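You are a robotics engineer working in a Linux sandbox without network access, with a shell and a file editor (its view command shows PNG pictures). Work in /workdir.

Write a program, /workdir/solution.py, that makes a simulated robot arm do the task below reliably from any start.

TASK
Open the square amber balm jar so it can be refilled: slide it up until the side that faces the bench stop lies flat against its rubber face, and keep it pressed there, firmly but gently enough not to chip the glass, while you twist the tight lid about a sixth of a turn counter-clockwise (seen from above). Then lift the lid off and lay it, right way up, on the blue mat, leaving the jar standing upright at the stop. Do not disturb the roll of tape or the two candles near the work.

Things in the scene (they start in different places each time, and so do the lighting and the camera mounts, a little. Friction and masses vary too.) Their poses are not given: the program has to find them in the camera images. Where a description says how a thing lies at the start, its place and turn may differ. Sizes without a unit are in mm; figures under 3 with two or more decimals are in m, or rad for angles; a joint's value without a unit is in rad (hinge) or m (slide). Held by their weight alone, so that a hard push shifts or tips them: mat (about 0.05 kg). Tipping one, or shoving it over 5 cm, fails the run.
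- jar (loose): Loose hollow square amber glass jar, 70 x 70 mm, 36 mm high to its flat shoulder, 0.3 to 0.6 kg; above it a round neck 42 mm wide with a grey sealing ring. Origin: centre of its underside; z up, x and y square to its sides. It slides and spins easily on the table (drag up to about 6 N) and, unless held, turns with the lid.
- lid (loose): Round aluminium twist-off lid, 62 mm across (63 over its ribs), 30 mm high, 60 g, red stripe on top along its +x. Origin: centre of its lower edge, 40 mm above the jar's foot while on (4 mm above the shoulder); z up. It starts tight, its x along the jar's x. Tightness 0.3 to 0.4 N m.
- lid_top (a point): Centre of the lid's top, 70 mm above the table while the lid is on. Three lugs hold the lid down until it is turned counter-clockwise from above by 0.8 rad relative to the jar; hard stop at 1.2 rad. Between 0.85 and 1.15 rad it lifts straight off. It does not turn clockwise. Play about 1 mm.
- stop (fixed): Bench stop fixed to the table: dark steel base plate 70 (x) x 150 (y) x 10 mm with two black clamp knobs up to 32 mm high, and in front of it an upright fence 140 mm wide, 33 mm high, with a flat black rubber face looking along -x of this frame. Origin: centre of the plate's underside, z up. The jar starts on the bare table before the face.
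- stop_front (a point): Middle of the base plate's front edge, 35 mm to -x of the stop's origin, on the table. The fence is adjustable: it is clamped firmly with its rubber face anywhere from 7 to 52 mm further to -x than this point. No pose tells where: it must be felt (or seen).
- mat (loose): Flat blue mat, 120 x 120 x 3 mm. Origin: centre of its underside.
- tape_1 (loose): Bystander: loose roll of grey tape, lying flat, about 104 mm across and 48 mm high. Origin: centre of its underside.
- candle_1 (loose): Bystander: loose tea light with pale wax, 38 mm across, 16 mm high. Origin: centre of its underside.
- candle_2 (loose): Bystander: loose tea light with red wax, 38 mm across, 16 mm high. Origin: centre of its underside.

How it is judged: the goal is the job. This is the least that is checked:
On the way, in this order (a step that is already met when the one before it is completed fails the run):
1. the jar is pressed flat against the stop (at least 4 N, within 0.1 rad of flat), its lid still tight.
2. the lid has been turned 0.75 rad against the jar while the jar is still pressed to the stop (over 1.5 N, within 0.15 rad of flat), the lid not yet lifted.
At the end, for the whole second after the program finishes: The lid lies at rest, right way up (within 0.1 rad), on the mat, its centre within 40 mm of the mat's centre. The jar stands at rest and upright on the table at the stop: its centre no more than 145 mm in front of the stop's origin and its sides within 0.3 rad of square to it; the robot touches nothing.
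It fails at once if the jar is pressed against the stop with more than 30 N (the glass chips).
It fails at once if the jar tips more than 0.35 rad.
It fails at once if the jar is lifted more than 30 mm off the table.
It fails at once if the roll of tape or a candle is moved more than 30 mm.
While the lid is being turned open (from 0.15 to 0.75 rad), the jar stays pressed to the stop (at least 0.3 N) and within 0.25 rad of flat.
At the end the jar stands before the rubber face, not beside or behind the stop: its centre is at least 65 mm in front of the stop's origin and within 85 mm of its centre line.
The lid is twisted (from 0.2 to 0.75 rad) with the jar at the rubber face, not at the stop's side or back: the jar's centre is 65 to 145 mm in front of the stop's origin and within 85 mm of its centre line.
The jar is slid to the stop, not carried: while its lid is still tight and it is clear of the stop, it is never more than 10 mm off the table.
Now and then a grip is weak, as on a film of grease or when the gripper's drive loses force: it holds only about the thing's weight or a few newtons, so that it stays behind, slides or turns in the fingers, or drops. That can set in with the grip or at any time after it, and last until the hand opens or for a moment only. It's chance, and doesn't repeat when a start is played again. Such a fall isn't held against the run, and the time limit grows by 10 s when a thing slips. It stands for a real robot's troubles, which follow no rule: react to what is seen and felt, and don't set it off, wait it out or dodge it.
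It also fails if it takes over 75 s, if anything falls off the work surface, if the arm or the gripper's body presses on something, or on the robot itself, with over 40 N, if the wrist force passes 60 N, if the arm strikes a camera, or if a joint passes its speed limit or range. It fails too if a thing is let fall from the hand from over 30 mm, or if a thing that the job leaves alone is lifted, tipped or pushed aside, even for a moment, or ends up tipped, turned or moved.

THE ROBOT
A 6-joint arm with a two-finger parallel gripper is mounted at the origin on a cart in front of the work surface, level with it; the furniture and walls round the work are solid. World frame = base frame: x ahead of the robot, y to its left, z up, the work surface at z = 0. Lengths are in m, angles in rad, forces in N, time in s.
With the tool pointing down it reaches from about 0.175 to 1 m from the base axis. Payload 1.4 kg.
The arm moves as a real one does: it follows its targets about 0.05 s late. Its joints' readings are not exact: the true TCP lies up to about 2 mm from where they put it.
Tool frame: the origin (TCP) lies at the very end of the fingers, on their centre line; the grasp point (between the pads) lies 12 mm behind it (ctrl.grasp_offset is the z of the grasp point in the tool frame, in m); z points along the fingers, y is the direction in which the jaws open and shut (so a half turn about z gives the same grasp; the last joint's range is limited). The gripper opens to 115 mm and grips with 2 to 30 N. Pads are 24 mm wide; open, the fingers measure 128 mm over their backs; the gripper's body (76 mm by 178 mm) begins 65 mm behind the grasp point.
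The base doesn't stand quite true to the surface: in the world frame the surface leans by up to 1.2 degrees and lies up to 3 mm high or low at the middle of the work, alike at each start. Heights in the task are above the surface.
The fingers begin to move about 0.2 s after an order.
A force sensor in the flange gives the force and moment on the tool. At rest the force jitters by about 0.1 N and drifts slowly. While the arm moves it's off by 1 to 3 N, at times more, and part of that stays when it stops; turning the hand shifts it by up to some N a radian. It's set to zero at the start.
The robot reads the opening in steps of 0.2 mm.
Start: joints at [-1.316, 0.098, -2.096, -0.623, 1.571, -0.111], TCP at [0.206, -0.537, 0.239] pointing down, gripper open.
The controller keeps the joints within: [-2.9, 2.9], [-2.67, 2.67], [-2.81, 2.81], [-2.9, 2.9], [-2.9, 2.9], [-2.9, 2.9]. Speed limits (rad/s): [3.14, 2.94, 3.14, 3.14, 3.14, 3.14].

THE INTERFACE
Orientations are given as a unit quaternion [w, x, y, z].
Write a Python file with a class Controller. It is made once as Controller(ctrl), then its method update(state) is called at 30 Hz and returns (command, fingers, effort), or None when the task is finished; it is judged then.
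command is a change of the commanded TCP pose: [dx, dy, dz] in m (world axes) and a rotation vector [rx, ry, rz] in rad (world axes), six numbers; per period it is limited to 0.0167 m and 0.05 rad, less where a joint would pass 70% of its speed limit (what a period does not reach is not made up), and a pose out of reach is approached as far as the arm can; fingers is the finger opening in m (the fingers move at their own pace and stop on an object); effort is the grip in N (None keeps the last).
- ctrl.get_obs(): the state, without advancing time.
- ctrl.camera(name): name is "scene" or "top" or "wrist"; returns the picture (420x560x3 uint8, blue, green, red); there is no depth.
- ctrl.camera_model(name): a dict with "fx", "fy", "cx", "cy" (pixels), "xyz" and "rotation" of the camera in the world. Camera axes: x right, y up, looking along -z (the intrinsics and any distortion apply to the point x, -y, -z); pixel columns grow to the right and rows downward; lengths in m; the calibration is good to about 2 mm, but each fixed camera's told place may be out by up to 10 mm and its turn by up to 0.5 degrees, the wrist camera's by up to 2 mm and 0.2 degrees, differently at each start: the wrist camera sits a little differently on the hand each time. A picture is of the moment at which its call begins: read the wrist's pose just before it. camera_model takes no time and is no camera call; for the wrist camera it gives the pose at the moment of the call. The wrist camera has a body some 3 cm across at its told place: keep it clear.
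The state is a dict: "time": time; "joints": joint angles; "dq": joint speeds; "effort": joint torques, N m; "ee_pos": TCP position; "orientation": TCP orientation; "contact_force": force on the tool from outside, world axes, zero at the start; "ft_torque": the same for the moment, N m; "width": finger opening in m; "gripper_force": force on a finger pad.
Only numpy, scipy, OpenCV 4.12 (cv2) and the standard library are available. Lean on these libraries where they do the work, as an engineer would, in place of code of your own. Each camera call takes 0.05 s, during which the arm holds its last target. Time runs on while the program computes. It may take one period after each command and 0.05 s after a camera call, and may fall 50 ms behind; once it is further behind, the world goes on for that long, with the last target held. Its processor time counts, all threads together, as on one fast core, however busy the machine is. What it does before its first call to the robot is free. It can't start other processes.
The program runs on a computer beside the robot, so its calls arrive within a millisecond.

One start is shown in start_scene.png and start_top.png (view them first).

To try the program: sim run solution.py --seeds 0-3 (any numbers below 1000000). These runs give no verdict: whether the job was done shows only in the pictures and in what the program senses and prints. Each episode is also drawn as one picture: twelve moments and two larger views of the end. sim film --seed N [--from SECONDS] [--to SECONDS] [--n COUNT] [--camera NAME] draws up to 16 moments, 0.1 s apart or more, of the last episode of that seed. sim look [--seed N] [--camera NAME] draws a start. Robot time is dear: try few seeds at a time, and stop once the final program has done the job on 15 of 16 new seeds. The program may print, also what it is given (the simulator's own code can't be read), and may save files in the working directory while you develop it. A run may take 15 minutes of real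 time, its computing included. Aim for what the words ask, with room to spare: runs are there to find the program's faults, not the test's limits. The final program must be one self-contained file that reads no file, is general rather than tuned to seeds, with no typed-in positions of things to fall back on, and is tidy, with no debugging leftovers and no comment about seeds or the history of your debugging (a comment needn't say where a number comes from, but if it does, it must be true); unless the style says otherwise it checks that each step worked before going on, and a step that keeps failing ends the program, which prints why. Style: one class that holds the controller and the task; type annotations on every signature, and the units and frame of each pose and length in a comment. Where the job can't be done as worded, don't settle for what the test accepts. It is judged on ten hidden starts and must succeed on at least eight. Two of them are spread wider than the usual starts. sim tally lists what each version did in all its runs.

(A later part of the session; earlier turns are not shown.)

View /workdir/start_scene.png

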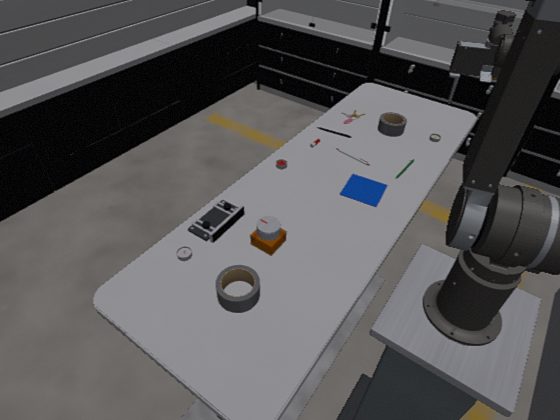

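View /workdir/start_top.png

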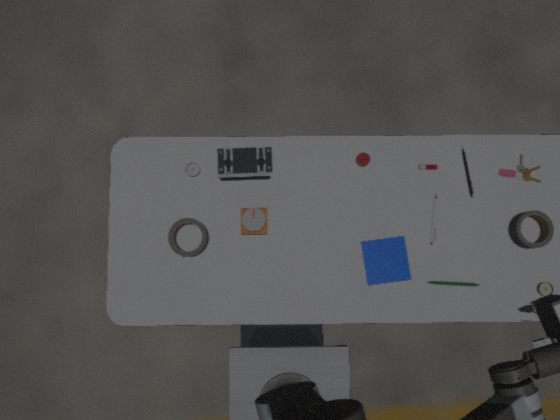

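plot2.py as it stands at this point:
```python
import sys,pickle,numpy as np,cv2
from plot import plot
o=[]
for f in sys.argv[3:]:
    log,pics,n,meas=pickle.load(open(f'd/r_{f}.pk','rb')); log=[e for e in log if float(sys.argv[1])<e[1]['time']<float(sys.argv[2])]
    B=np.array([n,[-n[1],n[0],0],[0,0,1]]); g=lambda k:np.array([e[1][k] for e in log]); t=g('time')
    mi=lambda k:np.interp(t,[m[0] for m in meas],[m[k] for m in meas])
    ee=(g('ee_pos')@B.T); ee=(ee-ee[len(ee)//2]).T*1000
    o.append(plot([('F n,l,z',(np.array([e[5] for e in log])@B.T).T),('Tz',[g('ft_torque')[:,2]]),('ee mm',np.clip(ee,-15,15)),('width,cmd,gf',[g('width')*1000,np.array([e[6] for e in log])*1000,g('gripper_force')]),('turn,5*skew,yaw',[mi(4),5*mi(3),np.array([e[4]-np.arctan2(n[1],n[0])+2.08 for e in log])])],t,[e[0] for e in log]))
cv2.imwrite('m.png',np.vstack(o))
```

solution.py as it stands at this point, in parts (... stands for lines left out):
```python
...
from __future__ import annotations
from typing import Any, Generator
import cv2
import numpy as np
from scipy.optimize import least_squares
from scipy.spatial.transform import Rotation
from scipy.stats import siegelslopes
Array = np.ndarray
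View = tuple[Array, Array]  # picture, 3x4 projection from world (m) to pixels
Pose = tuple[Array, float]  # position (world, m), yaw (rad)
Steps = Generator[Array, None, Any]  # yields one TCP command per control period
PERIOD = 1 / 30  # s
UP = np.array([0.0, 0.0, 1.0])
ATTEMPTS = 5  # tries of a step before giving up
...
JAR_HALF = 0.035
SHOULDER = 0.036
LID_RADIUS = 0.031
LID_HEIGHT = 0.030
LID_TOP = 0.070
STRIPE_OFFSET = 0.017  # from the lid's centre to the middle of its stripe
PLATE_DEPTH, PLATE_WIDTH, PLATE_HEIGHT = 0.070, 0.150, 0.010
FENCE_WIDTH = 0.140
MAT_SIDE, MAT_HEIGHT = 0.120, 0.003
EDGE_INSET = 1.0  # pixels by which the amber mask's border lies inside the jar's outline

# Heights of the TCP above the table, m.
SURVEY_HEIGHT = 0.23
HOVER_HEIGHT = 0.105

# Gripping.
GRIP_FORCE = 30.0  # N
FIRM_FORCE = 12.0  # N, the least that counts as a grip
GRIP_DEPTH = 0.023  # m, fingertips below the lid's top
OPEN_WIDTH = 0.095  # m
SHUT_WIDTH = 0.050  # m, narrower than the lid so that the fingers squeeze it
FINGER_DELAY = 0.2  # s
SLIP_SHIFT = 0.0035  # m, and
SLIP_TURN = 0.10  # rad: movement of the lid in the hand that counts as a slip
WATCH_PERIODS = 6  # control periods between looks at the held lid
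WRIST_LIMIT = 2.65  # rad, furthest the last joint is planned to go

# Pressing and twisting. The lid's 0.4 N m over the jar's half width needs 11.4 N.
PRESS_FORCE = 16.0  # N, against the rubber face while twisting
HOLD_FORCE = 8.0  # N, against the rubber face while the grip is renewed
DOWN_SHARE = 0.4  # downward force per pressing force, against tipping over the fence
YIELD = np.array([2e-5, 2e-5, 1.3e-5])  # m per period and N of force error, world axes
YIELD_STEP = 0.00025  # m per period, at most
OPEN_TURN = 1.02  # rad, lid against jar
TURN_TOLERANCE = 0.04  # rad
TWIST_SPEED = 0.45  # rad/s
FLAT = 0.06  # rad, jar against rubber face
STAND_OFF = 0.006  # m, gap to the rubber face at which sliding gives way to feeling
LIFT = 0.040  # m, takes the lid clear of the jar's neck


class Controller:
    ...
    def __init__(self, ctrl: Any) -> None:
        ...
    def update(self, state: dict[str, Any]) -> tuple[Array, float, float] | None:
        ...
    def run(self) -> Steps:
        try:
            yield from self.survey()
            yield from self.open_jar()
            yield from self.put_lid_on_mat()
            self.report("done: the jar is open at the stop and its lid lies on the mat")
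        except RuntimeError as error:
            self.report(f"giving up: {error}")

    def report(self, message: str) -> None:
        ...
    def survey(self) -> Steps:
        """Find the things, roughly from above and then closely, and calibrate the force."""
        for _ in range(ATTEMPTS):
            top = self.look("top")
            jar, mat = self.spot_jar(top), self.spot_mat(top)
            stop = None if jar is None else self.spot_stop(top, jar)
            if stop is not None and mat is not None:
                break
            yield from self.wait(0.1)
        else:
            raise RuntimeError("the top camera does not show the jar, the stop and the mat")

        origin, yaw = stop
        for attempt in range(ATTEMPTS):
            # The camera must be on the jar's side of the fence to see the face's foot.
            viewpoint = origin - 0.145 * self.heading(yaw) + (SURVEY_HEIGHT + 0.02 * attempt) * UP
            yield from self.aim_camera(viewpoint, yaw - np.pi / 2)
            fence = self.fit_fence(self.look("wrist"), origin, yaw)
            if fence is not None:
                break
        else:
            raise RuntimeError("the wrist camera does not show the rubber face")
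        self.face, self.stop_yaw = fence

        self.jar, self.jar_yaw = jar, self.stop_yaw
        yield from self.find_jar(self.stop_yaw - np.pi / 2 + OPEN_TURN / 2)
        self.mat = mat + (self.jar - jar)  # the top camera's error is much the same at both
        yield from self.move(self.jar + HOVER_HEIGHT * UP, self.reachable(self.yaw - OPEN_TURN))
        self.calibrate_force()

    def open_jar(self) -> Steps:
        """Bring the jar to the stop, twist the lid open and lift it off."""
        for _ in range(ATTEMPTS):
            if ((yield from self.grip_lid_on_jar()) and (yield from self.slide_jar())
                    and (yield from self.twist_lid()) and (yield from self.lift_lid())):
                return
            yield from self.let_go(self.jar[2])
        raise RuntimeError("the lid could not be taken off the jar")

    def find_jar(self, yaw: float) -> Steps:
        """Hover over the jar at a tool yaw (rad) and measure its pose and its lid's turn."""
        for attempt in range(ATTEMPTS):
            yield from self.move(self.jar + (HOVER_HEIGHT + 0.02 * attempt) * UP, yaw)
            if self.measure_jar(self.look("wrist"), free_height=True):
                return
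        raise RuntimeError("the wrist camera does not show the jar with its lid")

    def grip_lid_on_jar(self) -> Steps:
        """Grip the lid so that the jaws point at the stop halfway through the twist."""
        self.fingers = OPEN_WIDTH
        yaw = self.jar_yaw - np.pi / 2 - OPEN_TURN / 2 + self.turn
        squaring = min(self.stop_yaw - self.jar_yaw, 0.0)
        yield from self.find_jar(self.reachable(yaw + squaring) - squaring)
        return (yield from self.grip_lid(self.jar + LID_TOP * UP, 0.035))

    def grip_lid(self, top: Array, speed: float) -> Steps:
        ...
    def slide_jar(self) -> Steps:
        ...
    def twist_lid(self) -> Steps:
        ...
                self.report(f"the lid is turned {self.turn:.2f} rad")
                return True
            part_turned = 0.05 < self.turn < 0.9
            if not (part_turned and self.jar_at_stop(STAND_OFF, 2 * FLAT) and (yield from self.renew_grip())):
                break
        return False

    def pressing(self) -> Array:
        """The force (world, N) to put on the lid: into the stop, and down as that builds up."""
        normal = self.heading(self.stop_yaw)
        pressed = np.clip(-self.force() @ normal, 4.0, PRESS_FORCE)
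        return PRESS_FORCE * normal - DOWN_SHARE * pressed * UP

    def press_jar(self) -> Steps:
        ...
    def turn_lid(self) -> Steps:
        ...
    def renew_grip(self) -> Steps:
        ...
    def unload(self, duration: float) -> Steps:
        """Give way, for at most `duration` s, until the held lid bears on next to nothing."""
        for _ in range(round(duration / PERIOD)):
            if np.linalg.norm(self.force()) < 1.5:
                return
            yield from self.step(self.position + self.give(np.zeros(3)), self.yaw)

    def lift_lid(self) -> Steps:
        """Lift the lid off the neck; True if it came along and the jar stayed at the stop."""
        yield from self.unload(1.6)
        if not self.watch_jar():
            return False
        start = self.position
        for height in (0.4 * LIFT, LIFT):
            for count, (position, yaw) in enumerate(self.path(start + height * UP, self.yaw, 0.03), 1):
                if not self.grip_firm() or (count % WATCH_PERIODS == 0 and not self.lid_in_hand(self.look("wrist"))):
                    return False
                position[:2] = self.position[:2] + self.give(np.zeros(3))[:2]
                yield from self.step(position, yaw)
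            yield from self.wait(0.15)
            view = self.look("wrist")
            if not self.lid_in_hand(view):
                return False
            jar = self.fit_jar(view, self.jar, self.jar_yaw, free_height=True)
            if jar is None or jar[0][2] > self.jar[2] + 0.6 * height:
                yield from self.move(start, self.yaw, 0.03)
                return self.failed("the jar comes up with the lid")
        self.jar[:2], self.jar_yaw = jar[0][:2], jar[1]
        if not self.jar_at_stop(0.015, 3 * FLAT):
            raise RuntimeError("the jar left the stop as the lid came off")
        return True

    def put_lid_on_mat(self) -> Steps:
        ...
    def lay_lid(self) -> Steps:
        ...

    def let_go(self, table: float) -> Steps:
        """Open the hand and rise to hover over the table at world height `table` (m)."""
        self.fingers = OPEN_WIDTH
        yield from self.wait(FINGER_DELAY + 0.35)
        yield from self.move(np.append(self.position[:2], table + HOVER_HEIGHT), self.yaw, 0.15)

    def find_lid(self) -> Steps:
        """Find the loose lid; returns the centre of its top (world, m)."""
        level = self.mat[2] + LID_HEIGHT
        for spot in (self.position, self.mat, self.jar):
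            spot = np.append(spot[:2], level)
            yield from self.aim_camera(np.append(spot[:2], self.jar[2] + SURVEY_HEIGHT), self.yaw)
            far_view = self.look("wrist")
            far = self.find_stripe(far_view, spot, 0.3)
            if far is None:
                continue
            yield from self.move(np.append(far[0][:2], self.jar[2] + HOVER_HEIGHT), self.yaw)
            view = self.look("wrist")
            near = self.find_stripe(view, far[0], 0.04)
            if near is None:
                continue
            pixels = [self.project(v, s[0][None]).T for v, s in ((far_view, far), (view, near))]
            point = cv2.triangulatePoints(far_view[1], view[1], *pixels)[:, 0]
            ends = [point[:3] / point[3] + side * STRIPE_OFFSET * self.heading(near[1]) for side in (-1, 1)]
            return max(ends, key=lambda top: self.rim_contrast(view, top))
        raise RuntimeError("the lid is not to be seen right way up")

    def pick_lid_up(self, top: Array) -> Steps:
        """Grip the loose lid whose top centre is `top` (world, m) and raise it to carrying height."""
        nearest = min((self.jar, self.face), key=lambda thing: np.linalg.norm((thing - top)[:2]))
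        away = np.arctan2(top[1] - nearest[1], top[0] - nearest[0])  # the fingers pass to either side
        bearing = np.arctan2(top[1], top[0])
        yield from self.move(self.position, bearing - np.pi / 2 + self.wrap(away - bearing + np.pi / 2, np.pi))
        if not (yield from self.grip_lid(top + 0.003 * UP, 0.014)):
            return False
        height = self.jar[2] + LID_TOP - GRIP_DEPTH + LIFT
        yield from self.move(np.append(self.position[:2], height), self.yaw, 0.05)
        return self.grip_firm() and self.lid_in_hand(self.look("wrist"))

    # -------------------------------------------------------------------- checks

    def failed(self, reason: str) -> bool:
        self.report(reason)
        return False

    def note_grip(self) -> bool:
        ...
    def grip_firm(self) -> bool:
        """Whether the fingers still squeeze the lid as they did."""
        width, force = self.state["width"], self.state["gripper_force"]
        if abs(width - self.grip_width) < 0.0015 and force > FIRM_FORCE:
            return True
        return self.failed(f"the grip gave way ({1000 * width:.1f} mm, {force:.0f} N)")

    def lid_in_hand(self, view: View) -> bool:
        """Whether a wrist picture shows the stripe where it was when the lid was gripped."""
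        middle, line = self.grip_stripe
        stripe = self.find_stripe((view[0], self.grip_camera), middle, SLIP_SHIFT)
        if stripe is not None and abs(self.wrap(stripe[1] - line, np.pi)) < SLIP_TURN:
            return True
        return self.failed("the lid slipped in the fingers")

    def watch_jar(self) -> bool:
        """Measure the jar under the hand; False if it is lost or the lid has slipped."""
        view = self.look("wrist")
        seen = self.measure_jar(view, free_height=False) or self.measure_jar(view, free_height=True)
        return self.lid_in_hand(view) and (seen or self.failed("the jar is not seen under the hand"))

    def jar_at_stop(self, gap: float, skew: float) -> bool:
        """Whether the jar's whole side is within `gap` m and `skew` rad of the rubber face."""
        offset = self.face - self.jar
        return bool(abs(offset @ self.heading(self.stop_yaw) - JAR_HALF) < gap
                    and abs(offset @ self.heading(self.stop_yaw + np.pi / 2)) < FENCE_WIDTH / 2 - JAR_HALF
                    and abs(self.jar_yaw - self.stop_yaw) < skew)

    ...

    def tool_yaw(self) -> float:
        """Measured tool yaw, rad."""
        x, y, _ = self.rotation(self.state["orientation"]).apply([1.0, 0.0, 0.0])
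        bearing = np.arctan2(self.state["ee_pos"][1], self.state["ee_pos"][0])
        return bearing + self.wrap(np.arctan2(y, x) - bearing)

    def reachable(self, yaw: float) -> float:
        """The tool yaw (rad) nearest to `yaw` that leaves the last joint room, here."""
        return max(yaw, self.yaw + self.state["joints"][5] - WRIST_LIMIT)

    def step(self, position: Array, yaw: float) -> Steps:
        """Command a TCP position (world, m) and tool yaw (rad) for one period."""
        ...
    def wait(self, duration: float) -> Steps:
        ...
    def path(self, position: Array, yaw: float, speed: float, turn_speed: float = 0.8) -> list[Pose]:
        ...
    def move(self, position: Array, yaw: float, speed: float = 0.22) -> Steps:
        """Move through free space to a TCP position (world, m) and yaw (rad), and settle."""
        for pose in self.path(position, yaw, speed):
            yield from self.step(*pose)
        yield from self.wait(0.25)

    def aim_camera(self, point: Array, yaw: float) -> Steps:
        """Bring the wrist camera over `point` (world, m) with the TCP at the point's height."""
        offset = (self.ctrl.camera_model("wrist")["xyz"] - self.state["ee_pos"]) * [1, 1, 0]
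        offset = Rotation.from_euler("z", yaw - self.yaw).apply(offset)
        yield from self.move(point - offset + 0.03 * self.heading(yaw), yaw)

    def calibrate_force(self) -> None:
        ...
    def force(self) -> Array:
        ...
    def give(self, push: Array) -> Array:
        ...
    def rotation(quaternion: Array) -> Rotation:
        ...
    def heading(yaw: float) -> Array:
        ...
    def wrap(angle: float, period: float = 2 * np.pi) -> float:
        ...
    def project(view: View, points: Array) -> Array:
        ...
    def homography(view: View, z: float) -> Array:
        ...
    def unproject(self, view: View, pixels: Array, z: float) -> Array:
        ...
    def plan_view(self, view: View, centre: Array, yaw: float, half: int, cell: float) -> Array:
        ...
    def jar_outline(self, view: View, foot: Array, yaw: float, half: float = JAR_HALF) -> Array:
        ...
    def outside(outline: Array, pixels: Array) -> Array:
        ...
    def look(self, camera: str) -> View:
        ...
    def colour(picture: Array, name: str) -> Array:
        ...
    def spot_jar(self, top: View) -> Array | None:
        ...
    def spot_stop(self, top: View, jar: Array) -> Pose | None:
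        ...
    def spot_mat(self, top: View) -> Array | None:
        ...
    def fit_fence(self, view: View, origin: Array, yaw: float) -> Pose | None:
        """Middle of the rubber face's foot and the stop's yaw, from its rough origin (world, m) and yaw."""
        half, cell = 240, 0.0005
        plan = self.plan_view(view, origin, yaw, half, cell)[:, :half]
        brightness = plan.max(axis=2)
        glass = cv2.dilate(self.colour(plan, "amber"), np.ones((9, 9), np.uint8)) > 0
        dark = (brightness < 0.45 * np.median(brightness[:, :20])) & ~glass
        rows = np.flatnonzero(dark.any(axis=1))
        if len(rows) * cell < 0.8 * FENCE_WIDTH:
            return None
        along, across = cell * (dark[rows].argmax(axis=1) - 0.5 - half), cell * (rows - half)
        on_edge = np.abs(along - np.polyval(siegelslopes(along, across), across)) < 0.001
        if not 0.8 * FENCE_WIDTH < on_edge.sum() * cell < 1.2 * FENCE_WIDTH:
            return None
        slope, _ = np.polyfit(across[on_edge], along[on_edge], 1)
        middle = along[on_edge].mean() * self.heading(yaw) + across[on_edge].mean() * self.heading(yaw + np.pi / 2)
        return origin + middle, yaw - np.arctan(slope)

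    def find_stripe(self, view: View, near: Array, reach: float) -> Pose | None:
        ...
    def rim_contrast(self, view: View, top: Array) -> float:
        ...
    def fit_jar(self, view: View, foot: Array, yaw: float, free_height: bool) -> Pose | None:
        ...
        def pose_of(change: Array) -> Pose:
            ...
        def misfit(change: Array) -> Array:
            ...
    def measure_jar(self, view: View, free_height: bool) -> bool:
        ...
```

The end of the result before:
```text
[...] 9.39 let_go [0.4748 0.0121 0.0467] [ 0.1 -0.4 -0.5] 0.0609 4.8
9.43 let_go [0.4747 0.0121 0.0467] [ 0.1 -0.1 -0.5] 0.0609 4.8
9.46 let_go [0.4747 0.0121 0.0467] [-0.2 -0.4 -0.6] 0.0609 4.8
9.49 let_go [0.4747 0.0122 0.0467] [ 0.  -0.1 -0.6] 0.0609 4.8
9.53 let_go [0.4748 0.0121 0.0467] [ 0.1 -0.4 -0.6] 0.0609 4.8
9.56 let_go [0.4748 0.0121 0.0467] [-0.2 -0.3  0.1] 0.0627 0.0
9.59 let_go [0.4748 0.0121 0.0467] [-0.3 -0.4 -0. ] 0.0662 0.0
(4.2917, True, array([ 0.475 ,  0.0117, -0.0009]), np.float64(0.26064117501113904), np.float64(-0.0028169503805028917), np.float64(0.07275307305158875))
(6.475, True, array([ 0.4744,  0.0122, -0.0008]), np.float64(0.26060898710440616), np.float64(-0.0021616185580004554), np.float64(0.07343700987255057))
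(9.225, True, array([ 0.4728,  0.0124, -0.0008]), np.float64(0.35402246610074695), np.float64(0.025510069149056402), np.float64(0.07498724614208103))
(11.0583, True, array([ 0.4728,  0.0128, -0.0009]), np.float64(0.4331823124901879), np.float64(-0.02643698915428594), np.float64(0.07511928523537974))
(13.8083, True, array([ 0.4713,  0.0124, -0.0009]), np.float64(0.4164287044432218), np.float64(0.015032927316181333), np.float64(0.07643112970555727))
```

```bash
cd /workdir; python3 plot2.py 8 32 468_66 350_242; sim film --seed 5 --from 10.8 --to 11.9 --n 8 --camera wrist
```

View /workdir/m.png

View /workdir/pics/part_4_5.png

```text
picture: /workdir/pics/part_4_5.png
```

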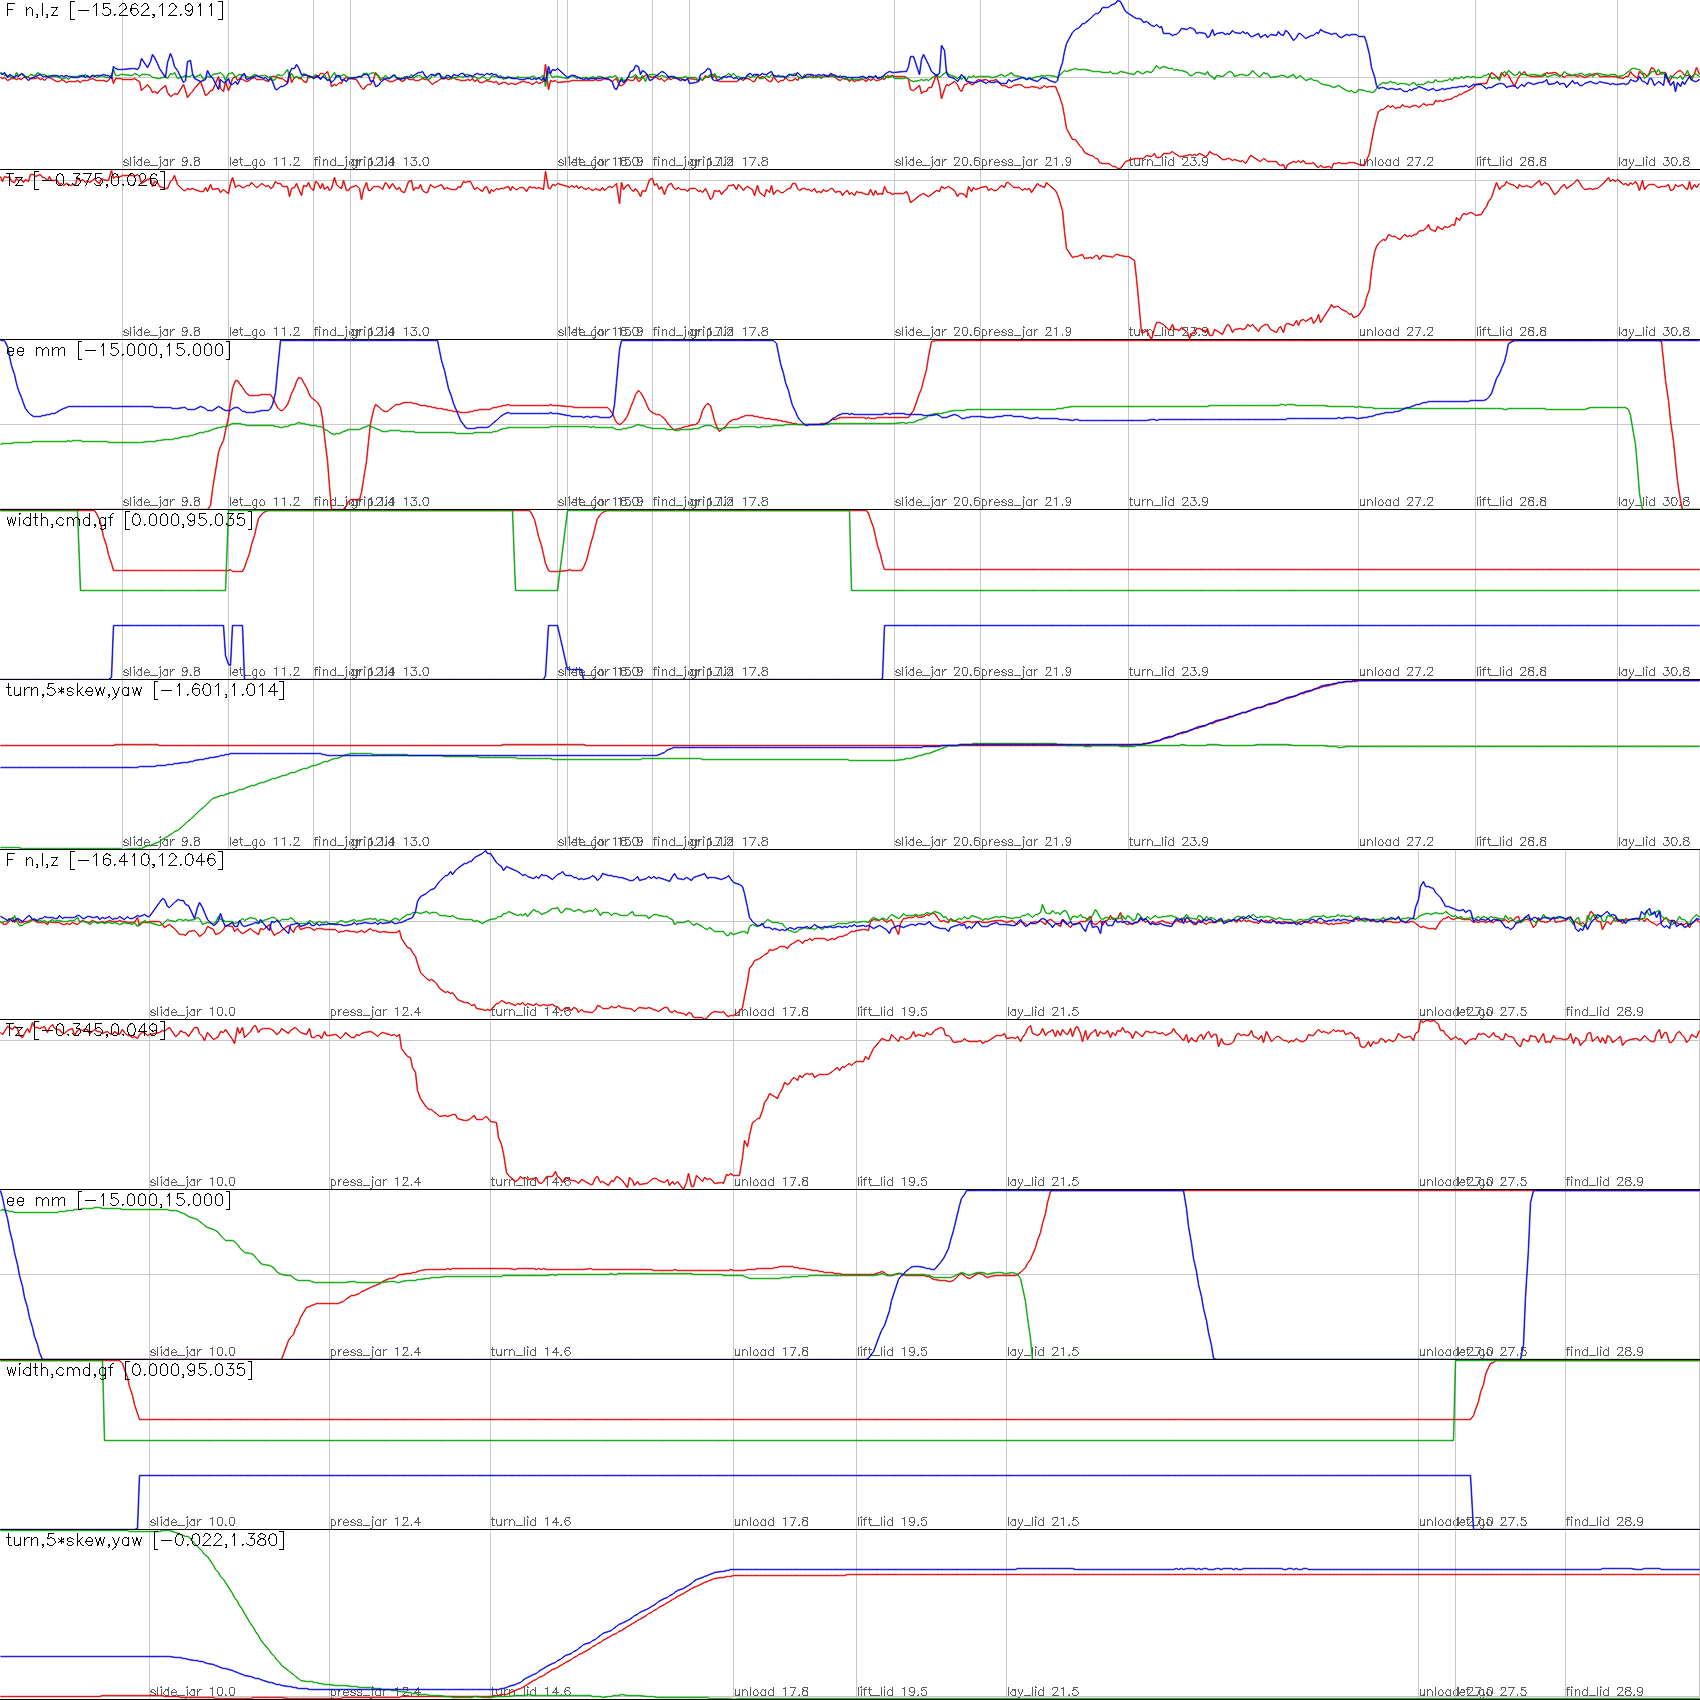

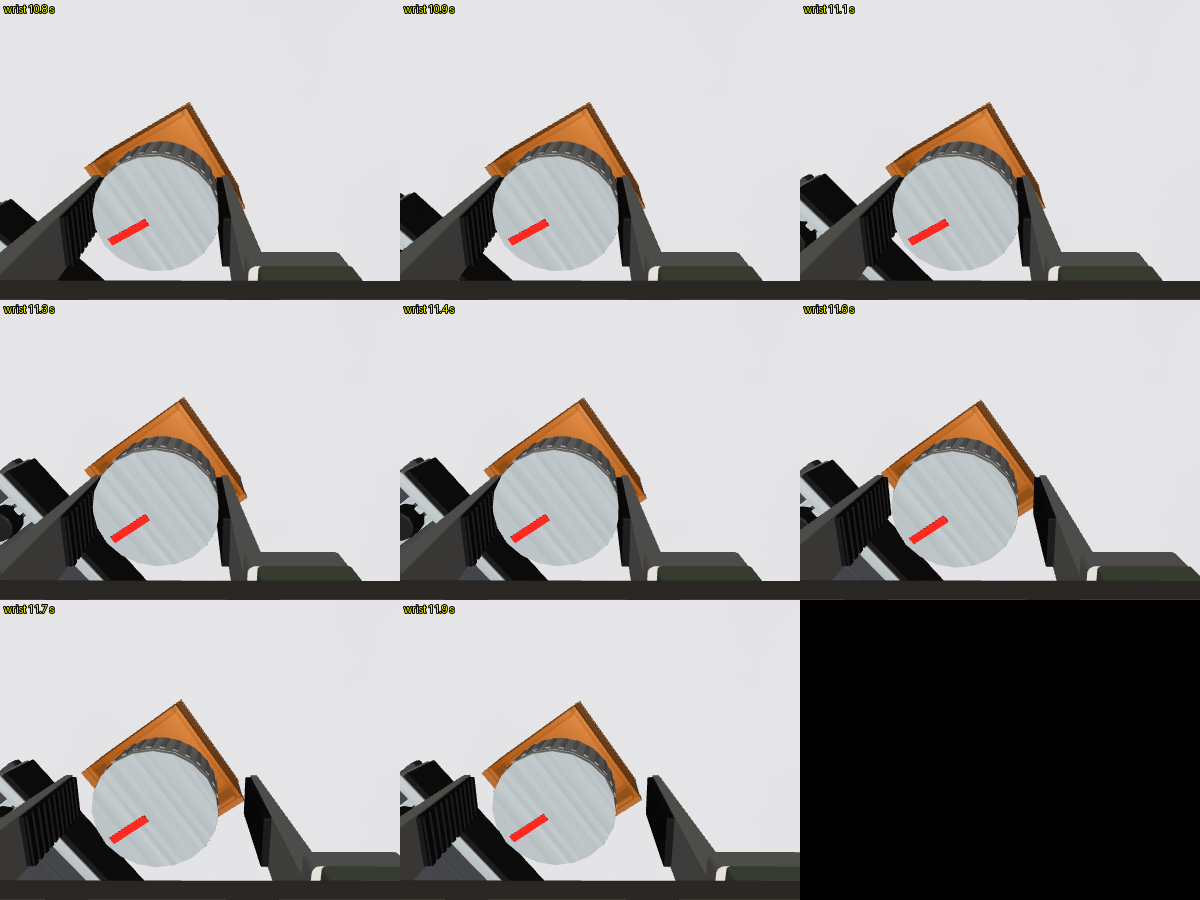

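```bash
cd /workdir; python3 - <<'E'
s=open('solution.py').read()
def rep(a,b):
    global s
    assert s.count(a)==1,(a,s.count(a)); s=s.replace(a,b)
def between(a,b,new):
    global s
    i=s.index(a); j=s.index(b,i); s=s[:i]+new+s[j:]
rep("FIRM_FORCE = 12.0","FIRM_FORCE = 20.0")
rep("OPEN_WIDTH = 0.095","OPEN_WIDTH = 0.090")
rep('''            yield from self.open_jar()
            yield from self.put_lid_on_mat()
''','''            holding = yield from self.open_jar()
            yield from self.put_lid_on_mat(holding)
''')
rep("self.move(self.jar + HOVER_HEIGHT * UP, self.reachable(self.yaw - OPEN_TURN))","self.move(self.jar + HOVER_HEIGHT * UP, self.reachable(self.jar, self.yaw - OPEN_TURN))")
between("    def open_jar(","    def find_jar(",'''    def open_jar(self) -> Steps:
        """Slide the jar to the stop, twist the lid open and lift it off; True if it is then in the hand."""
        for _ in range(ATTEMPTS):
            opened = ((yield from self.grip_lid_on_jar()) and (yield from self.slide_jar())
                      and (yield from self.twist_lid()))
            if opened and (yield from self.lift_lid()):
                return True
            yield from self.let_go()
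            if opened and np.linalg.norm((yield from self.find_lid()) - self.jar - LID_TOP * UP) > 0.012:
                return self.failed("the lid lies loose, off its seat")
        raise RuntimeError("the lid could not be taken off the jar")

''')
rep("self.reachable(yaw + squaring) - squaring)","max(self.reachable(self.jar, yaw), self.reachable(self.face, yaw + squaring) - squaring))")
between("        for _ in range(ATTEMPTS):\n            if (yield from self.press_jar())","    def pressing(",'''        for renewals_left in (2, 1, 0):
            if (yield from self.press_jar()) and (yield from self.turn_lid()):
                self.report(f"the lid is turned {self.turn:.2f} rad")
                return True
            yield from self.wait(0.1)
            self.measure_jar(self.look("wrist"), free_height=False)
            mid_twist = 0.05 < self.turn < 0.9 and self.jar_at_stop(STAND_OFF, 2 * FLAT)
            if not (mid_twist and renewals_left and (yield from self.renew_grip())):
                break
        return False

''')
between("    def lift_lid(","    def find_lid(",'''    def raise_lid(self, height: float) -> Steps:
        """Raise the TCP to a world height (m), giving way sideways; True if the lid comes along."""
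        for count, (position, yaw) in enumerate(self.path(np.append(self.position[:2], height), self.yaw, 0.03), 1):
            if not self.grip_firm() or (count % WATCH_PERIODS == 0 and not self.lid_in_hand(self.look("wrist"))):
                return False
            position[:2] = self.position[:2] + self.give(np.zeros(3))[:2]
            yield from self.step(position, yaw)
        yield from self.wait(0.15)
        return self.grip_firm() and self.lid_in_hand(self.look("wrist"))

    def lower_lid(self, high: float, low: float) -> Steps:
        """Lower the lid until it is felt to touch, as expected between the TCP's world heights `high` and `low` (m)."""
        while self.force()[2] < TOUCH_FORCE and self.state["ee_pos"][2] > low and self.fingers_full():
            speed = np.clip(2.5 * (self.state["ee_pos"][2] - high), 0.01, 0.07)  # m/s
            yield from self.step(self.position - speed * PERIOD * UP, self.yaw)
        yield from self.unload(0.5)

    def lift_lid(self) -> Steps:
        """Lift the lid off the neck; True if it came along and the jar stayed. Otherwise it is put back."""
        yield from self.unload(1.6)
        seat = self.state["ee_pos"][2]  # world height of the TCP, m
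        for lift in (0.4 * LIFT, LIFT):
            if not ((yield from self.raise_lid(seat + lift)) and self.jar_left_standing(0.6 * lift)):
                yield from self.lower_lid(seat + 0.7 * LIFT, seat)
                return False
        return True

    def put_lid_on_mat(self, holding: bool) -> Steps:
        """Lay the lid on the mat, picking it up again if it ends anywhere else."""
        for _ in range(ATTEMPTS):
            if holding:
                yield from self.carry_lid_to_mat()
            yield from self.let_go()
            top = yield from self.find_lid()
            lies_low = top[2] < self.mat[2] + LID_HEIGHT + 0.012
            if lies_low and np.linalg.norm((top - self.mat)[:2]) < 0.025:
                return
            self.report("the lid is not on the middle of the mat: picking it up")
            holding = yield from self.pick_lid_up(top)
        raise RuntimeError("the lid could not be laid on the mat")

    def carry_lid_to_mat(self) -> Steps:
        """Carry the lid over the mat and set it down; stops where the lid falls, if it does."""
        above = np.append(self.mat[:2], self.position[2])
        for pose in self.path(above, self.reachable(above, self.yaw), 0.2):
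            if not self.fingers_full():
                self.report("the lid fell from the hand")
                return
            yield from self.step(*pose)
        touch = self.mat[2] + LID_HEIGHT - GRIP_DEPTH  # world height of the TCP, m
        yield from self.lower_lid(touch + 0.012, touch - 0.02)

    def let_go(self) -> Steps:
        """Open the hand and rise clear of the things."""
        if self.fingers < OPEN_WIDTH:
            self.fingers = OPEN_WIDTH
            yield from self.wait(FINGER_DELAY + 0.35)
        yield from self.move(np.append(self.position[:2], self.jar[2] + HOVER_HEIGHT), self.yaw, 0.1)

''')
rep("TWIST_SPEED = 0.45","TWIST_SPEED = 0.45")
rep("FINGER_DELAY = 0.2  # s\n","FINGER_DELAY = 0.2  # s\nTOUCH_FORCE = 3.5  # N, upward force that counts as touching down\n")
between("        yield from self.move(self.position, bearing","    # -------------------------------------------------------------------- checks",'''        yaw = bearing - np.pi / 2 + self.wrap(away - bearing + np.pi / 2, np.pi)
        yield from self.move(self.position, self.reachable(top, yaw))
        if not (yield from self.grip_lid(top + 0.003 * UP, 0.014)):
            return False
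        start = self.state["ee_pos"][2]  # world height of the TCP, m
        if (yield from self.raise_lid(max(start + 0.7 * LIFT, self.jar[2] + LID_TOP - GRIP_DEPTH + LIFT))):
            return True
        yield from self.lower_lid(start + 0.015, start)
        return False

''')
rep('''    def lid_in_hand(self''','''    def fingers_full(self) -> bool:
        """Whether the lid is still between the fingers, however weakly held."""
        return self.state["width"] > self.grip_width - 0.005

    def lid_in_hand(self''')
rep('''    def jar_at_stop(self''','''    def jar_left_standing(self, rise: float) -> bool:
        """Whether the jar is seen at the stop, less than `rise` m above where it stood."""
        jar = self.fit_jar(self.look("wrist"), self.jar, self.jar_yaw, free_height=True)
        if jar is None or jar[0][2] > self.jar[2] + rise:
            return self.failed("the jar is not seen to stay on the table")
        self.jar[:2], self.jar_yaw = jar[0][:2], jar[1]
        return self.jar_at_stop(2 * STAND_OFF, 2 * FLAT) or self.failed("the jar has left the stop")

    def jar_at_stop(self''')
between("    def reachable(","    def step(",'''    def reachable(self, position: Array, yaw: float) -> float:
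        """The tool yaw (rad) nearest to `yaw` that leaves the last joint room at `position` (world, m)."""
        here = self.state["ee_pos"]
        swing = np.arctan2(position[1], position[0]) - np.arctan2(here[1], here[0])
        return max(yaw, self.tool_yaw() + self.state["joints"][5] + swing - WRIST_LIMIT)

''')
rep('''        for pose in self.path(position, yaw, speed):
            yield from self.step(*pose)
        yield from self.wait(0.25)
''','''        for _ in range(ATTEMPTS):
            for pose in self.path(position, yaw, speed):
                yield from self.step(*pose)
            yield from self.wait(0.25)
            if np.linalg.norm(self.state["ee_pos"] - position) < 0.008 and abs(self.tool_yaw() - yaw) < 0.04:
                return
            self.position, self.yaw = self.state["ee_pos"].copy(), self.tool_yaw()  # the arm fell short
        raise RuntimeError(f"the arm does not reach {position.round(3)}")
''')
rep('''        offset = (self.ctrl.camera_model''','''        yaw = self.reachable(point, yaw)
        offset = (self.ctrl.camera_model''')
rep('''        rows = np.flatnonzero(dark.any(axis=1))
        if len(rows) * cell < 0.8 * FENCE_WIDTH:
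            return None
''','''        _, labels, stats, _ = cv2.connectedComponentsWithStats(np.uint8(dark))
        dark &= stats[labels, cv2.CC_STAT_HEIGHT] * cell > 0.8 * FENCE_WIDTH
        rows = np.flatnonzero(dark.any(axis=1))
        if len(rows) == 0:
            return None
''')
open('solution.py','w').write(s)
E
cat > an5.py <<'E'
import pickle,glob,cv2,numpy as np,subprocess,sys
from solution import *
np.set_printoptions(precision=3,suppress=True)
c=Controller.__new__(Controller)
P=pickle.load(open('d/r_440_22.pk','rb'))[1][0][1][1]
T=[]
for sd in range(100,160):
    f=subprocess.run(f'sim look --seed {sd} --camera top',shell=True,capture_output=True,text=True).stdout.split()[-1]
    im=cv2.imread(f);v=(im,P);j=c.spot_jar(v);st=c.spot_stop(v,j) if j is not None else None;m=c.spot_mat(v)
    if j is None or st is None or m is None: print(sd,'MISS',j,st,m)
    else:
        d=st[0]-j;print(sd,j[:2],'yaw %.2f along %.3f across %.3f'%(st[1],d@c.heading(st[1]),d@c.heading(st[1]+np.pi/2)),m[:2])
        for p in c.project(v,np.array([j+.036*UP,st[0],st[0]-.06*c.heading(st[1]),m])): cv2.circle(im,tuple(np.int32(p).tolist()),3,(0,255,0),-1)
    im=im[100:340,100:480].copy();cv2.putText(im,str(sd),(3,18),0,.7,(255,255,255),2);T.append(cv2.resize(im,None,fx=.8,fy=.8,interpolation=cv2.INTER_AREA))
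cv2.imwrite('m.png',np.vstack([np.hstack(T[i*6:i*6+6]) for i in range(10)]))
E
python3 an5.py
```

View /workdir/m.png

```text
100 [0.442 0.168] yaw -0.29 along 0.171 across -0.021 [0.47  0.313]
101 [0.478 0.034] yaw 0.02 along 0.165 across -0.027 [ 0.525 -0.243]
102 [0.494 0.12 ] yaw -0.06 along 0.174 across -0.039 [ 0.461 -0.242]
103 [ 0.482 -0.128] yaw 0.19 along 0.177 across 0.024 [ 0.493 -0.264]
104 [0.476 0.054] yaw -0.19 along 0.171 across -0.024 [0.526 0.278]
105 [0.504 0.13 ] yaw 0.05 along 0.180 across -0.033 [0.409 0.288]
106 [ 0.46  -0.008] yaw -0.02 along 0.180 across 0.009 [0.556 0.422]
107 [ 0.43  -0.082] yaw 0.16 along 0.180 across 0.006 [ 0.546 -0.316]
108 [ 0.446 -0.034] yaw -0.13 along 0.189 across 0.003 [ 0.466 -0.227]
109 [0.42  0.018] yaw -0.11 along 0.180 across 0.027 [0.364 0.412]
110 [ 0.458 -0.038] yaw -0.03 along 0.162 across 0.036 [0.592 0.239]
111 [ 0.454 -0.034] yaw 0.13 along 0.183 across -0.027 [ 0.55  -0.331]
112 [0.472 0.116] yaw -0.26 along 0.162 across -0.030 [ 0.571 -0.292]
113 [ 0.506 -0.074] yaw 0.05 along 0.162 across -0.000 [0.574 0.398]
114 [ 0.508 -0.084] yaw 0.14 along 0.171 across 0.000 [ 0.426 -0.309]
115 [ 0.47 -0.07] yaw 0.20 along 0.174 across -0.012 [ 0.591 -0.265]
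116 [0.456 0.034] yaw 0.22 along 0.171 across 0.018 [ 0.394 -0.231]
117 [0.438 0.042] yaw -0.10 along 0.177 across -0.018 [0.506 0.321]
118 [0.454 0.24 ] yaw -0.16 along 0.180 across -0.018 [ 0.494 -0.114]
119 [0.478 0.042] yaw -0.16 along 0.180 across -0.009 [0.406 0.311]
120 [ 0.444 -0.108] yaw 0.11 along 0.171 across -0.003 [ 0.451 -0.265]
121 [0.484 0.07 ] yaw 0.04 along 0.165 across 0.009 [ 0.556 -0.094]
122 [0.468 0.006] yaw -0.14 along 0.174 across -0.024 [0.437 0.344]
123 [ 0.512 -0.086] yaw -0.22 along 0.153 across -0.033 [ 0.489 -0.23 ]
124 [ 0.476 -0.02 ] yaw 0.16 along 0.162 across 0.027 [0.506 0.304]
125 [0.51  0.116] yaw -0.23 along 0.171 across -0.021 [0.443 0.339]
126 [0.478 0.018] yaw 0.29 along 0.186 across -0.021 [0.528 0.269]
127 [0.476 0.024] yaw 0.25 along 0.174 across -0.039 [ 0.443 -0.207]
128 [0.526 0.128] yaw -0.06 along 0.162 across -0.030 [0.642 0.345]
129 [ 0.392 -0.132] yaw 0.23 along 0.168 across -0.033 [ 0.396 -0.286]
130 [ 0.428 -0.12 ] yaw -0.02 along 0.174 across 0.039 [0.531 0.407]
131 [0.454 0.152] yaw -0.23 along 0.150 across -0.030 [ 0.476 -0.233]
132 [0.5   0.098] yaw -0.11 along 0.180 across 0.009 [0.556 0.395]
133 [ 0.448 -0.01 ] yaw 0.08 along 0.177 across -0.027 [0.45  0.249]
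134 [ 0.47 -0.01] yaw 0.18 along 0.171 across -0.021 [ 0.431 -0.192]
135 [0.484 0.064] yaw -0.12 along 0.180 across -0.003 [0.464 0.207]
136 [0.476 0.042] yaw -0.11 along 0.171 across -0.033 [0.482 0.318]
137 [0.474 0.088] yaw 0.08 along 0.174 across -0.006 [0.41  0.221]
138 [0.472 0.132] yaw 0.27 along 0.171 across -0.012 [ 0.585 -0.149]
139 [0.414 0.144] yaw -0.27 along 0.180 across -0.027 [0.467 0.297]
140 [ 0.492 -0.004] yaw -0.16 along 0.174 across 0.000 [ 0.579 -0.253]
141 [0.468 0.23 ] yaw -0.19 along 0.171 across 0.009 [0.526 0.433]
142 [ 0.436 -0.044] yaw 0.25 along 0.165 across 0.024 [0.479 0.399]
143 [0.466 0.158] yaw 0.13 along 0.165 across 0.006 [0.588 0.369]
144 [ 0.5   -0.062] yaw -0.22 along 0.183 across -0.036 [0.428 0.196]
145 [ 0.478 -0.082] yaw -0.22 along 0.168 across 0.024 [ 0.426 -0.22 ]
146 [ 0.456 -0.02 ] yaw -0.09 along 0.177 across 0.036 [0.441 0.222]
147 [0.494 0.124] yaw 0.05 along 0.177 across 0.033 [0.521 0.369]
148 [0.452 0.082] yaw 0.08 along 0.165 across -0.027 [0.392 0.258]
149 [ 0.432 -0.098] yaw 0.13 along 0.177 across -0.003 [0.507 0.171]
150 [0.502 0.076] yaw -0.10 along 0.168 across -0.027 [ 0.423 -0.187]
151 [ 0.474 -0.182] yaw 0.13 along 0.174 across 0.036 [0.596 0.185]
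152 [ 0.43 -0.07] yaw -0.01 along 0.171 across -0.033 [ 0.484 -0.304]
153 [ 0.446 -0.046] yaw 0.20 along 0.165 across 0.009 [ 0.494 -0.2  ]
154 [0.454 0.098] yaw -0.19 along 0.180 across -0.003 [ 0.415 -0.135]
155 [0.494 0.116] yaw 0.08 along 0.174 across 0.021 [ 0.561 -0.121]
156 [ 0.45  -0.064] yaw -0.24 along 0.165 across -0.036 [ 0.395 -0.203]
157 [0.44  0.142] yaw -0.19 along 0.165 across 0.039 [ 0.526 -0.171]
158 [0.48  0.086] yaw 0.03 along 0.162 across 0.012 [ 0.435 -0.173]
159 [0.444 0.034] yaw -0.12 along 0.174 across -0.036 [ 0.573 -0.234]
```

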